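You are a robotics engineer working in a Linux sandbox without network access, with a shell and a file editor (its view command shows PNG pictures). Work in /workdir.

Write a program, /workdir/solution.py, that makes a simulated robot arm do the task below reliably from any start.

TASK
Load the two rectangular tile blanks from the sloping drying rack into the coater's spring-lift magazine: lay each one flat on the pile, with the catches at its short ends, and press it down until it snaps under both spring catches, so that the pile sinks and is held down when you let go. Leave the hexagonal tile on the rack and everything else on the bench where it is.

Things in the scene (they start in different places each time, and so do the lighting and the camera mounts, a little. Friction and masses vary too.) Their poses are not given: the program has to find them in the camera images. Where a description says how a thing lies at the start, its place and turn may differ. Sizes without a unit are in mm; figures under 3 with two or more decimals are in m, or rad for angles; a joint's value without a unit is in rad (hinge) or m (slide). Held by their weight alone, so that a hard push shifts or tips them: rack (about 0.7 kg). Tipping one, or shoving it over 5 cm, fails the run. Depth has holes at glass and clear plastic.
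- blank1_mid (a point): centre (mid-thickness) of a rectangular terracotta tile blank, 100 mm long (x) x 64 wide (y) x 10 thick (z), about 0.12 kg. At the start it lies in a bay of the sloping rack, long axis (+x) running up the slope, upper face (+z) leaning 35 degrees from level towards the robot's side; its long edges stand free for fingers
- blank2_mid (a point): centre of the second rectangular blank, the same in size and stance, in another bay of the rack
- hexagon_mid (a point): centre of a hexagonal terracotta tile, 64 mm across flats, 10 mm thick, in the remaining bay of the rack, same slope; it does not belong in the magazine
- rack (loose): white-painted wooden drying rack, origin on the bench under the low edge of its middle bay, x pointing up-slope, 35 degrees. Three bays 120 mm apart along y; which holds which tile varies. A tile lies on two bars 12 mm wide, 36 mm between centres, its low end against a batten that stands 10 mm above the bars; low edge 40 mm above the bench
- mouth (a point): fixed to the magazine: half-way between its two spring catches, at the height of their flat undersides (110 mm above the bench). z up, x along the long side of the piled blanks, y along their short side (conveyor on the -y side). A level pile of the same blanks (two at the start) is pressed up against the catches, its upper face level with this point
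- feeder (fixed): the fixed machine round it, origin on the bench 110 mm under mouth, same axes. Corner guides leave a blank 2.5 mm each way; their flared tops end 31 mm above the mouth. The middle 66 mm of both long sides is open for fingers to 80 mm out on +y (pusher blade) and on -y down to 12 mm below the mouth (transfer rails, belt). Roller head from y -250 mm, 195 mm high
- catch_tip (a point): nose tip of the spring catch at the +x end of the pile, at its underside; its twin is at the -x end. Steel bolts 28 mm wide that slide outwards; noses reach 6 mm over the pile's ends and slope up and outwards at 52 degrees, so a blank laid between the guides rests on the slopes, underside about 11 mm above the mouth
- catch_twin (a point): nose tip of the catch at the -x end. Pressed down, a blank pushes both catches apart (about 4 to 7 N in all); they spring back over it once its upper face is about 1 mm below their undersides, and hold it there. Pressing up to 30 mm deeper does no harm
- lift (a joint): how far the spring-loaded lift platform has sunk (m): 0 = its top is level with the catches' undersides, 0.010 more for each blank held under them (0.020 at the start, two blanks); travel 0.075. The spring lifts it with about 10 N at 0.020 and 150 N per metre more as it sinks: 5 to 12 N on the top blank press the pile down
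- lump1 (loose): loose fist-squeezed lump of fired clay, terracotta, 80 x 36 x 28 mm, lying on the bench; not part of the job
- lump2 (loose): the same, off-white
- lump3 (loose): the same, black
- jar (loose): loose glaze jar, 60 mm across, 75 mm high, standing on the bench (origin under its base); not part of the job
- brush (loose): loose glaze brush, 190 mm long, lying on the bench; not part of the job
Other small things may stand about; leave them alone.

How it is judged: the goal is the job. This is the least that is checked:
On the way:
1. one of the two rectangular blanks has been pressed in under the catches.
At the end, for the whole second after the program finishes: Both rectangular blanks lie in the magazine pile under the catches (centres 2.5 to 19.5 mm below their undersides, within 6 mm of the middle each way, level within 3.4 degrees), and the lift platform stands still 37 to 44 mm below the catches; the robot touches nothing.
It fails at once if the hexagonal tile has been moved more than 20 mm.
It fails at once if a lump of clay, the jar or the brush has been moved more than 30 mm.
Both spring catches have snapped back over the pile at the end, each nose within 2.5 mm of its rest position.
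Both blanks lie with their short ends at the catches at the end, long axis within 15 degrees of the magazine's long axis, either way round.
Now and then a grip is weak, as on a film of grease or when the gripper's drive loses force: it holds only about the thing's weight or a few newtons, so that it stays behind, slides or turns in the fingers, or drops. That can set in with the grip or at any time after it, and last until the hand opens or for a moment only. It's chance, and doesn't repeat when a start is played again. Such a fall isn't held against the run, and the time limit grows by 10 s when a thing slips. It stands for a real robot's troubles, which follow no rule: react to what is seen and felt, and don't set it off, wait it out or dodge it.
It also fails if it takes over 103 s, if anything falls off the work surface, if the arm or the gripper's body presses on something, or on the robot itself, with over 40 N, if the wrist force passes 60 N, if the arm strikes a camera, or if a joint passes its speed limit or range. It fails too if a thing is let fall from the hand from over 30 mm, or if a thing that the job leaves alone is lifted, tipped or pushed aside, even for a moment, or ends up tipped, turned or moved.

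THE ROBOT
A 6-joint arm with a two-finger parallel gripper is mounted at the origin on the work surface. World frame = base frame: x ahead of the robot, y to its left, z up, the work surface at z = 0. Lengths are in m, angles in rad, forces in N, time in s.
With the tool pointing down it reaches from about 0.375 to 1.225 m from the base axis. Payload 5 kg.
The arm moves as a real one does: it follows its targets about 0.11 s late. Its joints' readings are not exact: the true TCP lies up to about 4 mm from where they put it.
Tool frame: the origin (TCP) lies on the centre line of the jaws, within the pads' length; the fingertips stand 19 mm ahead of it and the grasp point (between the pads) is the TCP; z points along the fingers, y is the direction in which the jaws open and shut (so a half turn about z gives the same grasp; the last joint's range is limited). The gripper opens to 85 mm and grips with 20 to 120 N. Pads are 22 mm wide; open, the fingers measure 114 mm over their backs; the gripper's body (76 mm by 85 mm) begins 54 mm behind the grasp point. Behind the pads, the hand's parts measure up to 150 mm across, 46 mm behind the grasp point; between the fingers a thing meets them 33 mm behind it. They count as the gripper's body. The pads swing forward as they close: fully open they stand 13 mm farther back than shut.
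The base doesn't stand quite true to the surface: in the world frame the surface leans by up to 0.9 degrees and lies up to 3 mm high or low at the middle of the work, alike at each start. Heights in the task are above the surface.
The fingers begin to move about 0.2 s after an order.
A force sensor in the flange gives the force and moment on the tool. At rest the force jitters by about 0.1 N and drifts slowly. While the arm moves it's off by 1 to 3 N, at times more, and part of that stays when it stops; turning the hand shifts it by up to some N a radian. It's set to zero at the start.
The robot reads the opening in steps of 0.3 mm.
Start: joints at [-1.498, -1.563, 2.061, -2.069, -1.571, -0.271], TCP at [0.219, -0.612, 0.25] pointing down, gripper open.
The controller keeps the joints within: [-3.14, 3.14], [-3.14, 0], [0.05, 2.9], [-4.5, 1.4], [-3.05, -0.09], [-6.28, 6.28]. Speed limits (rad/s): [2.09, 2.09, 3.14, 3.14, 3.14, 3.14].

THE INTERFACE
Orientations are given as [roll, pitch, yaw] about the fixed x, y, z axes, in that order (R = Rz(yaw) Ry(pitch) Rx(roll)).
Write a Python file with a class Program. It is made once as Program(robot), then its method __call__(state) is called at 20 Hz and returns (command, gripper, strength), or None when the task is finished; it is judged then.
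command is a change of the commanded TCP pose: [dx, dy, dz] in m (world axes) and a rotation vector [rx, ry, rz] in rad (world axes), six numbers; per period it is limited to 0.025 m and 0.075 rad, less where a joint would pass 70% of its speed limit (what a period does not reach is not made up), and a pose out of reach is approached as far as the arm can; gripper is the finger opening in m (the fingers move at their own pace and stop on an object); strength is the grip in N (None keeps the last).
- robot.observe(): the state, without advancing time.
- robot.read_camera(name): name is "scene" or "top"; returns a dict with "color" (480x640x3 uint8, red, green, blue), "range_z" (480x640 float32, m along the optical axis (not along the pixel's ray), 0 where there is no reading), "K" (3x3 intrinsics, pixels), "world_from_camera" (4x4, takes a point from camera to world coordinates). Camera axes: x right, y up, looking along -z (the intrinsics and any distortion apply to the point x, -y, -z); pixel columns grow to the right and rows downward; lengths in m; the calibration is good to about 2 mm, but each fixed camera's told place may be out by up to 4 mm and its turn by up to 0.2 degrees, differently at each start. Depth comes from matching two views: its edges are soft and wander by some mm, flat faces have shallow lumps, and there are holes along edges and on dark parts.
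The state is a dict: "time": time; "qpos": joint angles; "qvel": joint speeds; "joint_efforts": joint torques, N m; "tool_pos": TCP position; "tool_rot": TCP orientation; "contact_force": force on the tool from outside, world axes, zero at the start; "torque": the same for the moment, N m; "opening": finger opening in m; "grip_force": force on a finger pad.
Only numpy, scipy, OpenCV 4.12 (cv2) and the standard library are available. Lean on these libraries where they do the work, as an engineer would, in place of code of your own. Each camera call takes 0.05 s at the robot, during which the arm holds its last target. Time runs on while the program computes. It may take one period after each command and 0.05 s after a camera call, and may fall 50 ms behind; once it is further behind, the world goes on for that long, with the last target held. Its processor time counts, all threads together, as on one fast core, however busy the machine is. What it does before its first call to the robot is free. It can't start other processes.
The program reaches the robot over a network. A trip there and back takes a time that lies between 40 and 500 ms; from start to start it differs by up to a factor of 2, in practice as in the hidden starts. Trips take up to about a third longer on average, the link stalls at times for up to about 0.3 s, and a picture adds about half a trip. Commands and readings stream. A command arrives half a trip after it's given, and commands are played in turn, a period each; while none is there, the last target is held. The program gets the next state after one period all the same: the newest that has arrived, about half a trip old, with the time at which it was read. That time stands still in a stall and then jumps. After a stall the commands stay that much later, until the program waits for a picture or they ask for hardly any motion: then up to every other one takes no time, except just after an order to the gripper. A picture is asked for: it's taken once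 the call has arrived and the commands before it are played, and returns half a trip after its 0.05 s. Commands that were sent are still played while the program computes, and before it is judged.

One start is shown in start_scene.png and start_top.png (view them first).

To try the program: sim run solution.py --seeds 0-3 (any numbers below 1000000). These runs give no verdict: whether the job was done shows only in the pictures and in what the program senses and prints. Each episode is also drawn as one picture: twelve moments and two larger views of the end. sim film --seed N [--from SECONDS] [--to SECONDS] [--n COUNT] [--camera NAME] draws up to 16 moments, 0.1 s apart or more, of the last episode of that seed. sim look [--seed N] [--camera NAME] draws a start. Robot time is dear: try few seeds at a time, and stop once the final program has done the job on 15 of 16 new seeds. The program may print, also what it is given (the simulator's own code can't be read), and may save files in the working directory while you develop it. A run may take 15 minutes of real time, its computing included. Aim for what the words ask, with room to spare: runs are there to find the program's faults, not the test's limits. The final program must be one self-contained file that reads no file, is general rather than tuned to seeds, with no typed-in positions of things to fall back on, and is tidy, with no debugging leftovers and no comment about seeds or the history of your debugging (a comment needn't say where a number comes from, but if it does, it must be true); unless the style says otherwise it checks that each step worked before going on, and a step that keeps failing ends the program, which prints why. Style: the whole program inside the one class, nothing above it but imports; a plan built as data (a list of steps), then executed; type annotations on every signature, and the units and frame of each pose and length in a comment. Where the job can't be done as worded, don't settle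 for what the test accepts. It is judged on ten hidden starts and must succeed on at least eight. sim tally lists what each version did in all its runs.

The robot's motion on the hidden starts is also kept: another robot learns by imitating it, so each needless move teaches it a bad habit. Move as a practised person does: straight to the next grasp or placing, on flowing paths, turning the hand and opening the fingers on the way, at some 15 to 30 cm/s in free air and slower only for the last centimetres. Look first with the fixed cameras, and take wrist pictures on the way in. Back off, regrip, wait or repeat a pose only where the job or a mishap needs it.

View /workdir/start_scene.png

View /workdir/start_top.png

```bash
cd /workdir; ls -la; sim --help; sim run --help; sim look --help; sim film --help; python3 -c "import matplotlib; print('mpl')"; nproc
```

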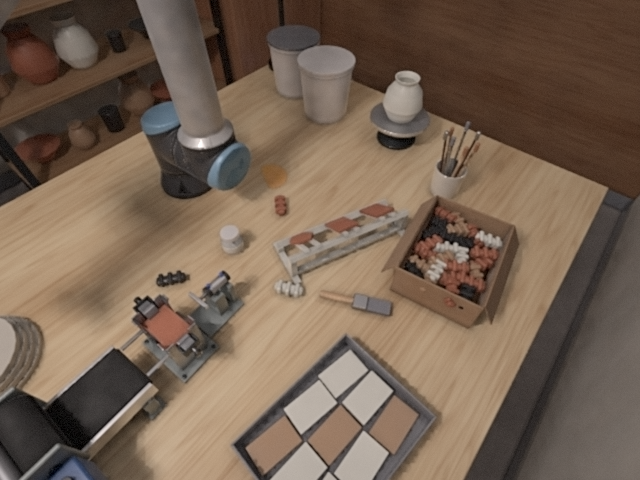

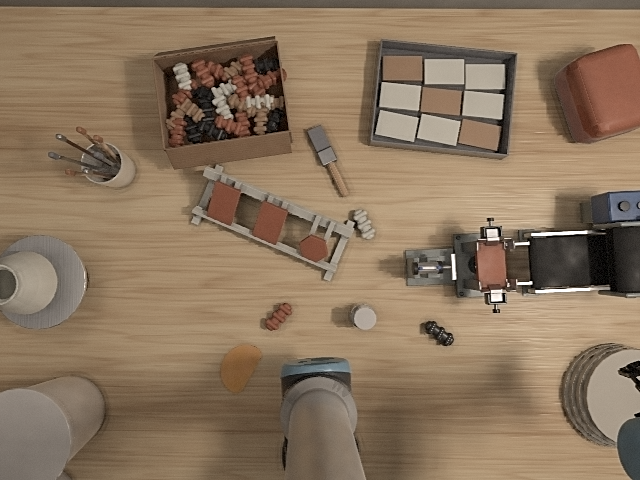

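```text
total 848
drwxr-xr-x  3 agent agent   4096 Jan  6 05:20 .
drwxr-xr-x 23 root  root    4096 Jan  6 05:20 ..
drwxr-xr-x  2 agent agent   4096 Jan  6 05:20 pics
-rw-r--r--  1 agent agent 426384 Jan  1  1970 start_scene.png
-rw-r--r--  1 agent agent 423536 Jan  1  1970 start_top.png
usage: sim [-h] {run,look,film,tally} ...

positional arguments:
  {run,look,film,tally}

options:
  -h, --help            show this help message and exit
usage: sim run [-h] [--seeds SEEDS] [--film] program

positional arguments:
  program

options:
  -h, --help     show this help message and exit
  --seeds SEEDS
  --film
usage: sim look [-h] [--seed SEED] [--camera CAMERA]

options:
  -h, --help       show this help message and exit
  --seed SEED
  --camera CAMERA
usage: sim film [-h] [--seed SEED] [--from START] [--to STOP] [--n N]
                [--camera CAMERA]

options:
  -h, --help       show this help message and exit
  --seed SEED
  --from START
  --to STOP
  --n N
  --camera CAMERA
4
Traceback (most recent call last):
  File "<string>", line 1, in <module>
    import matplotlib; print('mpl')
    ^^^^^^^^^^^^^^^^^
ModuleNotFoundError: No module named 'matplotlib'
```

```bash
cd /workdir; mkdir -p data; cat > cap.py <<'E'
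import numpy as np, pickle, os, time
class Program:
    def __init__(self, robot):
        self.r=robot
    def __call__(self, s):
        out={'s':s}
        for k in range(2):
            for c in ('top','scene'):
                out[c+str(k)]=self.r.read_camera(c)
                print(c,self.r.observe()['time'])
        n=len(os.listdir('data'))
        pickle.dump(out,open(f'data/d{n}.pkl','wb'))
        print(n,s); print(out['top0']['K'],out['top0']['world_from_camera'],out['scene0']['K'],out['scene0']['world_from_camera'], out['top0'].keys())
        return None
E
time sim run cap.py --seeds 0-5; ls data pics
```

```text
seed 0: ran (2.38 s)
  peaks (forces smoothed over 0.04 s; joint_speed as a share of its limit): {'wrist_N': 0.04, 'joint_speed': 0.0}
  printed:
    top 0.1917
    scene 0.4583
    top 0.7167
    scene 0.9917
    3 {'time': 0.0, 'qpos': array([-1.49800551, -1.56330282,  2.06121045, -2.06879796, -1.57080055,
           -0.27101432]), 'qvel': array([ 2.46366894e-05, -4.05281931e-04, -4.99443857e-04, -3.99424759e-04,
           -8.19049149e-04,  2.52843452e-05]), 'joint_efforts': array([ 1.93343188e-02, -4.16903214e+01, -4.15959245e+01, -4.14601956e+00,
            3.15142558e-03,  2.09898772e-03]), 'tool_pos': array([ 0.21908603, -0.61197748,  0.25034117]), 'tool_rot': array([ 3.14156342e+00, -8.94397369e-05, -1.22699119e+00]), 'contact_force': array([0., 0., 0.]), 'torque': array([-3.11766288e-05, -4.38665128e-04,  2.65353098e-04]), 'grip_force': 0.0, 'opening': 0.085408}
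    [[498.36070529   0.         309.68555042]
     [  0.         498.36070529 235.51038108]
     [  0.           0.           1.        ]] [[-0.00593852  0.99833234 -0.05742187  0.48374618]
     [-0.99997577 -0.00613732 -0.00328643  0.00940943]
     [-0.00363337  0.05740096  0.99834459  1.22856684]
     [ 0.          0.          0.          1.        ]] [[370.75160419   0.         318.93967404]
     [  0.         370.75160419 234.89708634]
     [  0.           0.           1.        ]] [[ 7.57662844e-01 -5.17333027e-01  3.97886358e-01  9.41543616e-01]
     [ 6.52645937e-01  6.00068259e-01 -4.62570391e-01 -4.42179168e-01]
     [ 5.43966614e-04  6.10151313e-01  7.92284721e-01  8.87632305e-01]
     [ 0.00000000e+00  0.00000000e+00  0.00000000e+00  1.00000000e+00]] dict_keys(['color', 'range_z', 'K', 'world_from_camera'])
seed 1: ran (2.29 s)
  peaks (forces smoothed over 0.04 s; joint_speed as a share of its limit): {'wrist_N': 0.04, 'joint_speed': 0.0}
  printed:
    top 0.1833
    scene 0.3917
    top 0.625
    scene 0.9333
    0 {'time': 0.0, 'qpos': array([-1.4979988 , -1.56329667,  2.06120109, -2.06880463, -1.57079866,
           -0.27099658]), 'qvel': array([-4.94069698e-04, -3.96301036e-05, -3.88812727e-04, -1.18461298e-04,
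            6.24348817e-04,  6.79772688e-04]), 'joint_efforts': array([ 2.05090348e-02, -4.16974249e+01, -4.15932433e+01, -4.14521508e+00,
            9.13751646e-03,  4.97672044e-03]), 'tool_pos': array([ 0.21909118, -0.61198327,  0.25034394]), 'tool_rot': array([ 3.14156260e+00, -9.94687574e-05, -1.22700222e+00]), 'contact_force': array([0., 0., 0.]), 'torque': array([0.00508438, 0.00338939, 0.00191585]), 'grip_force': 0.0, 'opening': 0.085408}
    [[498.36070529   0.         309.68555042]
     [  0.         498.36070529 235.51038108]
     [  0.           0.           1.        ]] [[-0.02057598  0.9975923  -0.0662286   0.46796197]
     [-0.99977271 -0.02090032 -0.00420799  0.01876851]
     [-0.00558206  0.06612697  0.9977956   1.25201598]
     [ 0.          0.          0.          1.        ]] [[370.75160419   0.         318.93967404]
     [  0.         370.75160419 234.89708634]
     [  0.           0.           1.        ]] [[ 0.77253643 -0.48886426  0.405215    0.94367506]
     [ 0.63495927  0.5909799  -0.49756355 -0.46622435]
     [ 0.00376712  0.64168099  0.7669624   0.85257415]
     [ 0.          0.          0.          1.        ]] dict_keys(['color', 'range_z', 'K', 'world_from_camera'])
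seed 2: ran (2.28 s)
  peaks (forces smoothed over 0.04 s; joint_speed as a share of its limit): {'wrist_N': 0.04, 'joint_speed': 0.0}
  printed:
    top 0.2333
    scene 0.4583
    top 0.7083
    scene 0.925
    2 {'time': 0.0, 'qpos': array([-1.49798977, -1.56329644,  2.06120541, -2.06879858, -1.57080595,
           -0.2709912 ]), 'qvel': array([-0.00058761, -0.00050795,  0.00072871,  0.00018339,  0.00026089,
           -0.00052626]), 'joint_efforts': array([ 1.93537792e-02, -4.17022000e+01, -4.15961362e+01, -4.14612756e+00,
            3.64296394e-03, -3.96996758e-03]), 'tool_pos': array([ 0.21909444, -0.61197748,  0.25034039]), 'tool_rot': array([ 3.14155841e+00, -8.73094776e-05, -1.22699857e+00]), 'contact_force': array([0., 0., 0.]), 'torque': array([-7.80509750e-05,  7.38649081e-04,  5.57010436e-04]), 'grip_force': 0.0, 'opening': 0.085408}
    [[498.36070529   0.         309.68555042]
     [  0.         498.36070529 235.51038108]
     [  0.           0.           1.        ]] [[ 0.01263618  0.99805082 -0.0611137   0.47750285]
     [-0.99971697  0.01384204  0.01934859  0.03617155]
     [ 0.02015681  0.06085191  0.99794326  1.25670885]
     [ 0.          0.          0.          1.        ]] [[370.75160419   0.         318.93967404]
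     [  0.         370.75160419 234.89708634]
     [  0.           0.           1.        ]] [[ 0.75310511 -0.51438029  0.41017755  0.96081671]
     [ 0.65767905  0.60478354 -0.44910483 -0.43616767]
     [-0.01705795  0.60798832  0.7937627   0.87438576]
     [ 0.          0.          0.          1.        ]] dict_keys(['color', 'range_z', 'K', 'world_from_camera'])
seed 3: ran (2.03 s)
  peaks (forces smoothed over 0.04 s; joint_speed as a share of its limit): {'wrist_N': 0.04, 'joint_speed': 0.0}
  printed:
    top 0.1417
    scene 0.3167
    top 0.5167
    scene 0.6833
    1 {'time': 0.0, 'qpos': array([-1.49799628, -1.56329765,  2.06119871, -2.06879934, -1.57078963,
           -0.27100011]), 'qvel': array([-0.00071114,  0.00020292,  0.00033381,  0.00033271, -0.00034179,
           -0.00035011]), 'joint_efforts': array([ 1.48198538e-02, -4.17102225e+01, -4.15973566e+01, -4.14005011e+00,
            6.19923144e-03, -8.44694833e-04]), 'tool_pos': array([ 0.21909514, -0.61198234,  0.2503454 ]), 'tool_rot': array([ 3.14157181e+00, -1.00029383e-04, -1.22699616e+00]), 'contact_force': array([0., 0., 0.]), 'torque': array([-0.00400265,  0.00062692,  0.00305132]), 'grip_force': 0.0, 'opening': 0.085408}
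    [[498.36070529   0.         309.68555042]
     [  0.         498.36070529 235.51038108]
     [  0.           0.           1.        ]] [[ 0.02326944  0.99920059 -0.03250723  0.49181103]
     [-0.99959401  0.0227192  -0.01719486  0.02005413]
     [-0.01644258  0.03289414  0.99932358  1.2556387 ]
     [ 0.          0.          0.          1.        ]] [[370.75160419   0.         318.93967404]
     [  0.         370.75160419 234.89708634]
     [  0.           0.           1.        ]] [[ 0.75456222 -0.51580337  0.40568798  0.96000015]
     [ 0.65621634  0.59684865 -0.46168367 -0.45345909]
     [-0.00399633  0.61458814  0.78883804  0.87633845]
     [ 0.          0.          0.          1.        ]] dict_keys(['color', 'range_z', 'K', 'world_from_camera'])
seed 4: ran (2.18 s)
  peaks (forces smoothed over 0.04 s; joint_speed as a share of its limit): {'wrist_N': 0.04, 'joint_speed': 0.0}
  printed:
    top 0.175
    scene 0.4167
    top 0.6167
    scene 0.8083
    5 {'time': 0.0, 'qpos': array([-1.49799722, -1.56329639,  2.06120351, -2.06879397, -1.57079726,
           -0.27100057]), 'qvel': array([-4.32432867e-04,  5.76495353e-06,  3.83643608e-05, -4.22060450e-04,
           -5.39813542e-04,  2.03710663e-04]), 'joint_efforts': array([ 1.84090582e-02, -4.17064031e+01, -4.15973808e+01, -4.14397934e+00,
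           -1.20160913e-03, -3.03220716e-03]), 'tool_pos': array([ 0.21909222, -0.61197872,  0.25034098]), 'tool_rot': array([ 3.14156753e+00, -8.69637900e-05, -1.22699665e+00]), 'contact_force': array([0., 0., 0.]), 'torque': array([ 0.00071004, -0.00132801,  0.00621443]), 'grip_force': 0.0, 'opening': 0.085408}
    [[498.36070529   0.         309.68555042]
     [  0.         498.36070529 235.51038108]
     [  0.           0.           1.        ]] [[ 0.01453603  0.99727704 -0.0722994   0.47011111]
     [-0.99962764  0.01282415 -0.02408571  0.00672017]
     [-0.02309294  0.07262259  0.99709211  1.25387561]
     [ 0.          0.          0.          1.        ]] [[370.75160419   0.         318.93967404]
     [  0.         370.75160419 234.89708634]
     [  0.           0.           1.        ]] [[ 0.7447208  -0.5121822   0.4278555   0.95687358]
     [ 0.66729882  0.58123449 -0.46570244 -0.42785248]
     [-0.01015988  0.63232576  0.77463599  0.87487549]
     [ 0.          0.          0.          1.        ]] dict_keys(['color', 'range_z', 'K', 'world_from_camera'])
seed 5: ran (2.65 s)
  peaks (forces smoothed over 0.04 s; joint_speed as a share of its limit): {'wrist_N': 0.04, 'joint_speed': 0.0}
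  printed:
    top 0.4333
    scene 0.6917
    top 0.9917
    scene 1.2833
    4 {'time': 0.0, 'qpos': array([-1.49799577, -1.5633035 ,  2.06120177, -2.06880957, -1.57079598,
           -0.271009  ]), 'qvel': array([-1.46631073e-04,  6.19773947e-04, -1.13972342e-04, -7.56726240e-04,
            3.75697415e-05,  1.34906744e-05]), 'joint_efforts': array([ 1.89448866e-02, -4.17163315e+01, -4.16028067e+01, -4.14148256e+00,
           -2.65552873e-03,  2.45414110e-03]), 'tool_pos': array([ 0.21909379, -0.61198305,  0.25034839]), 'tool_rot': array([ 3.14156221e+00, -1.10871245e-04, -1.22698678e+00]), 'contact_force': array([0., 0., 0.]), 'torque': array([-0.00598071, -0.00210348, -0.00051024]), 'grip_force': 0.0, 'opening': 0.085408}
    [[498.36070529   0.         309.68555042]
     [  0.         498.36070529 235.51038108]
     [  0.           0.           1.        ]] [[-0.01471629  0.9985835  -0.05113138  0.47863472]
     [-0.99982491 -0.01410496  0.01229635  0.03072524]
     [ 0.01155772  0.05130339  0.99861623  1.24206799]
     [ 0.          0.          0.          1.        ]] [[370.75160419   0.         318.93967404]
     [  0.         370.75160419 234.89708634]
     [  0.           0.           1.        ]] [[ 0.76434845 -0.51130892  0.39285448  0.94695964]
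     [ 0.64470892  0.59558473 -0.47919645 -0.45629576]
     [ 0.01103929  0.61954985  0.78487968  0.87572974]
     [ 0.          0.          0.          1.        ]] dict_keys(['color', 'range_z', 'K', 'world_from_camera'])
6 run
data:
d0.pkl
d1.pkl
d2.pkl
d3.pkl
d4.pkl
d5.pkl

pics:

real	0m10.274s
user	0m0.024s
sys	0m0.000s
```

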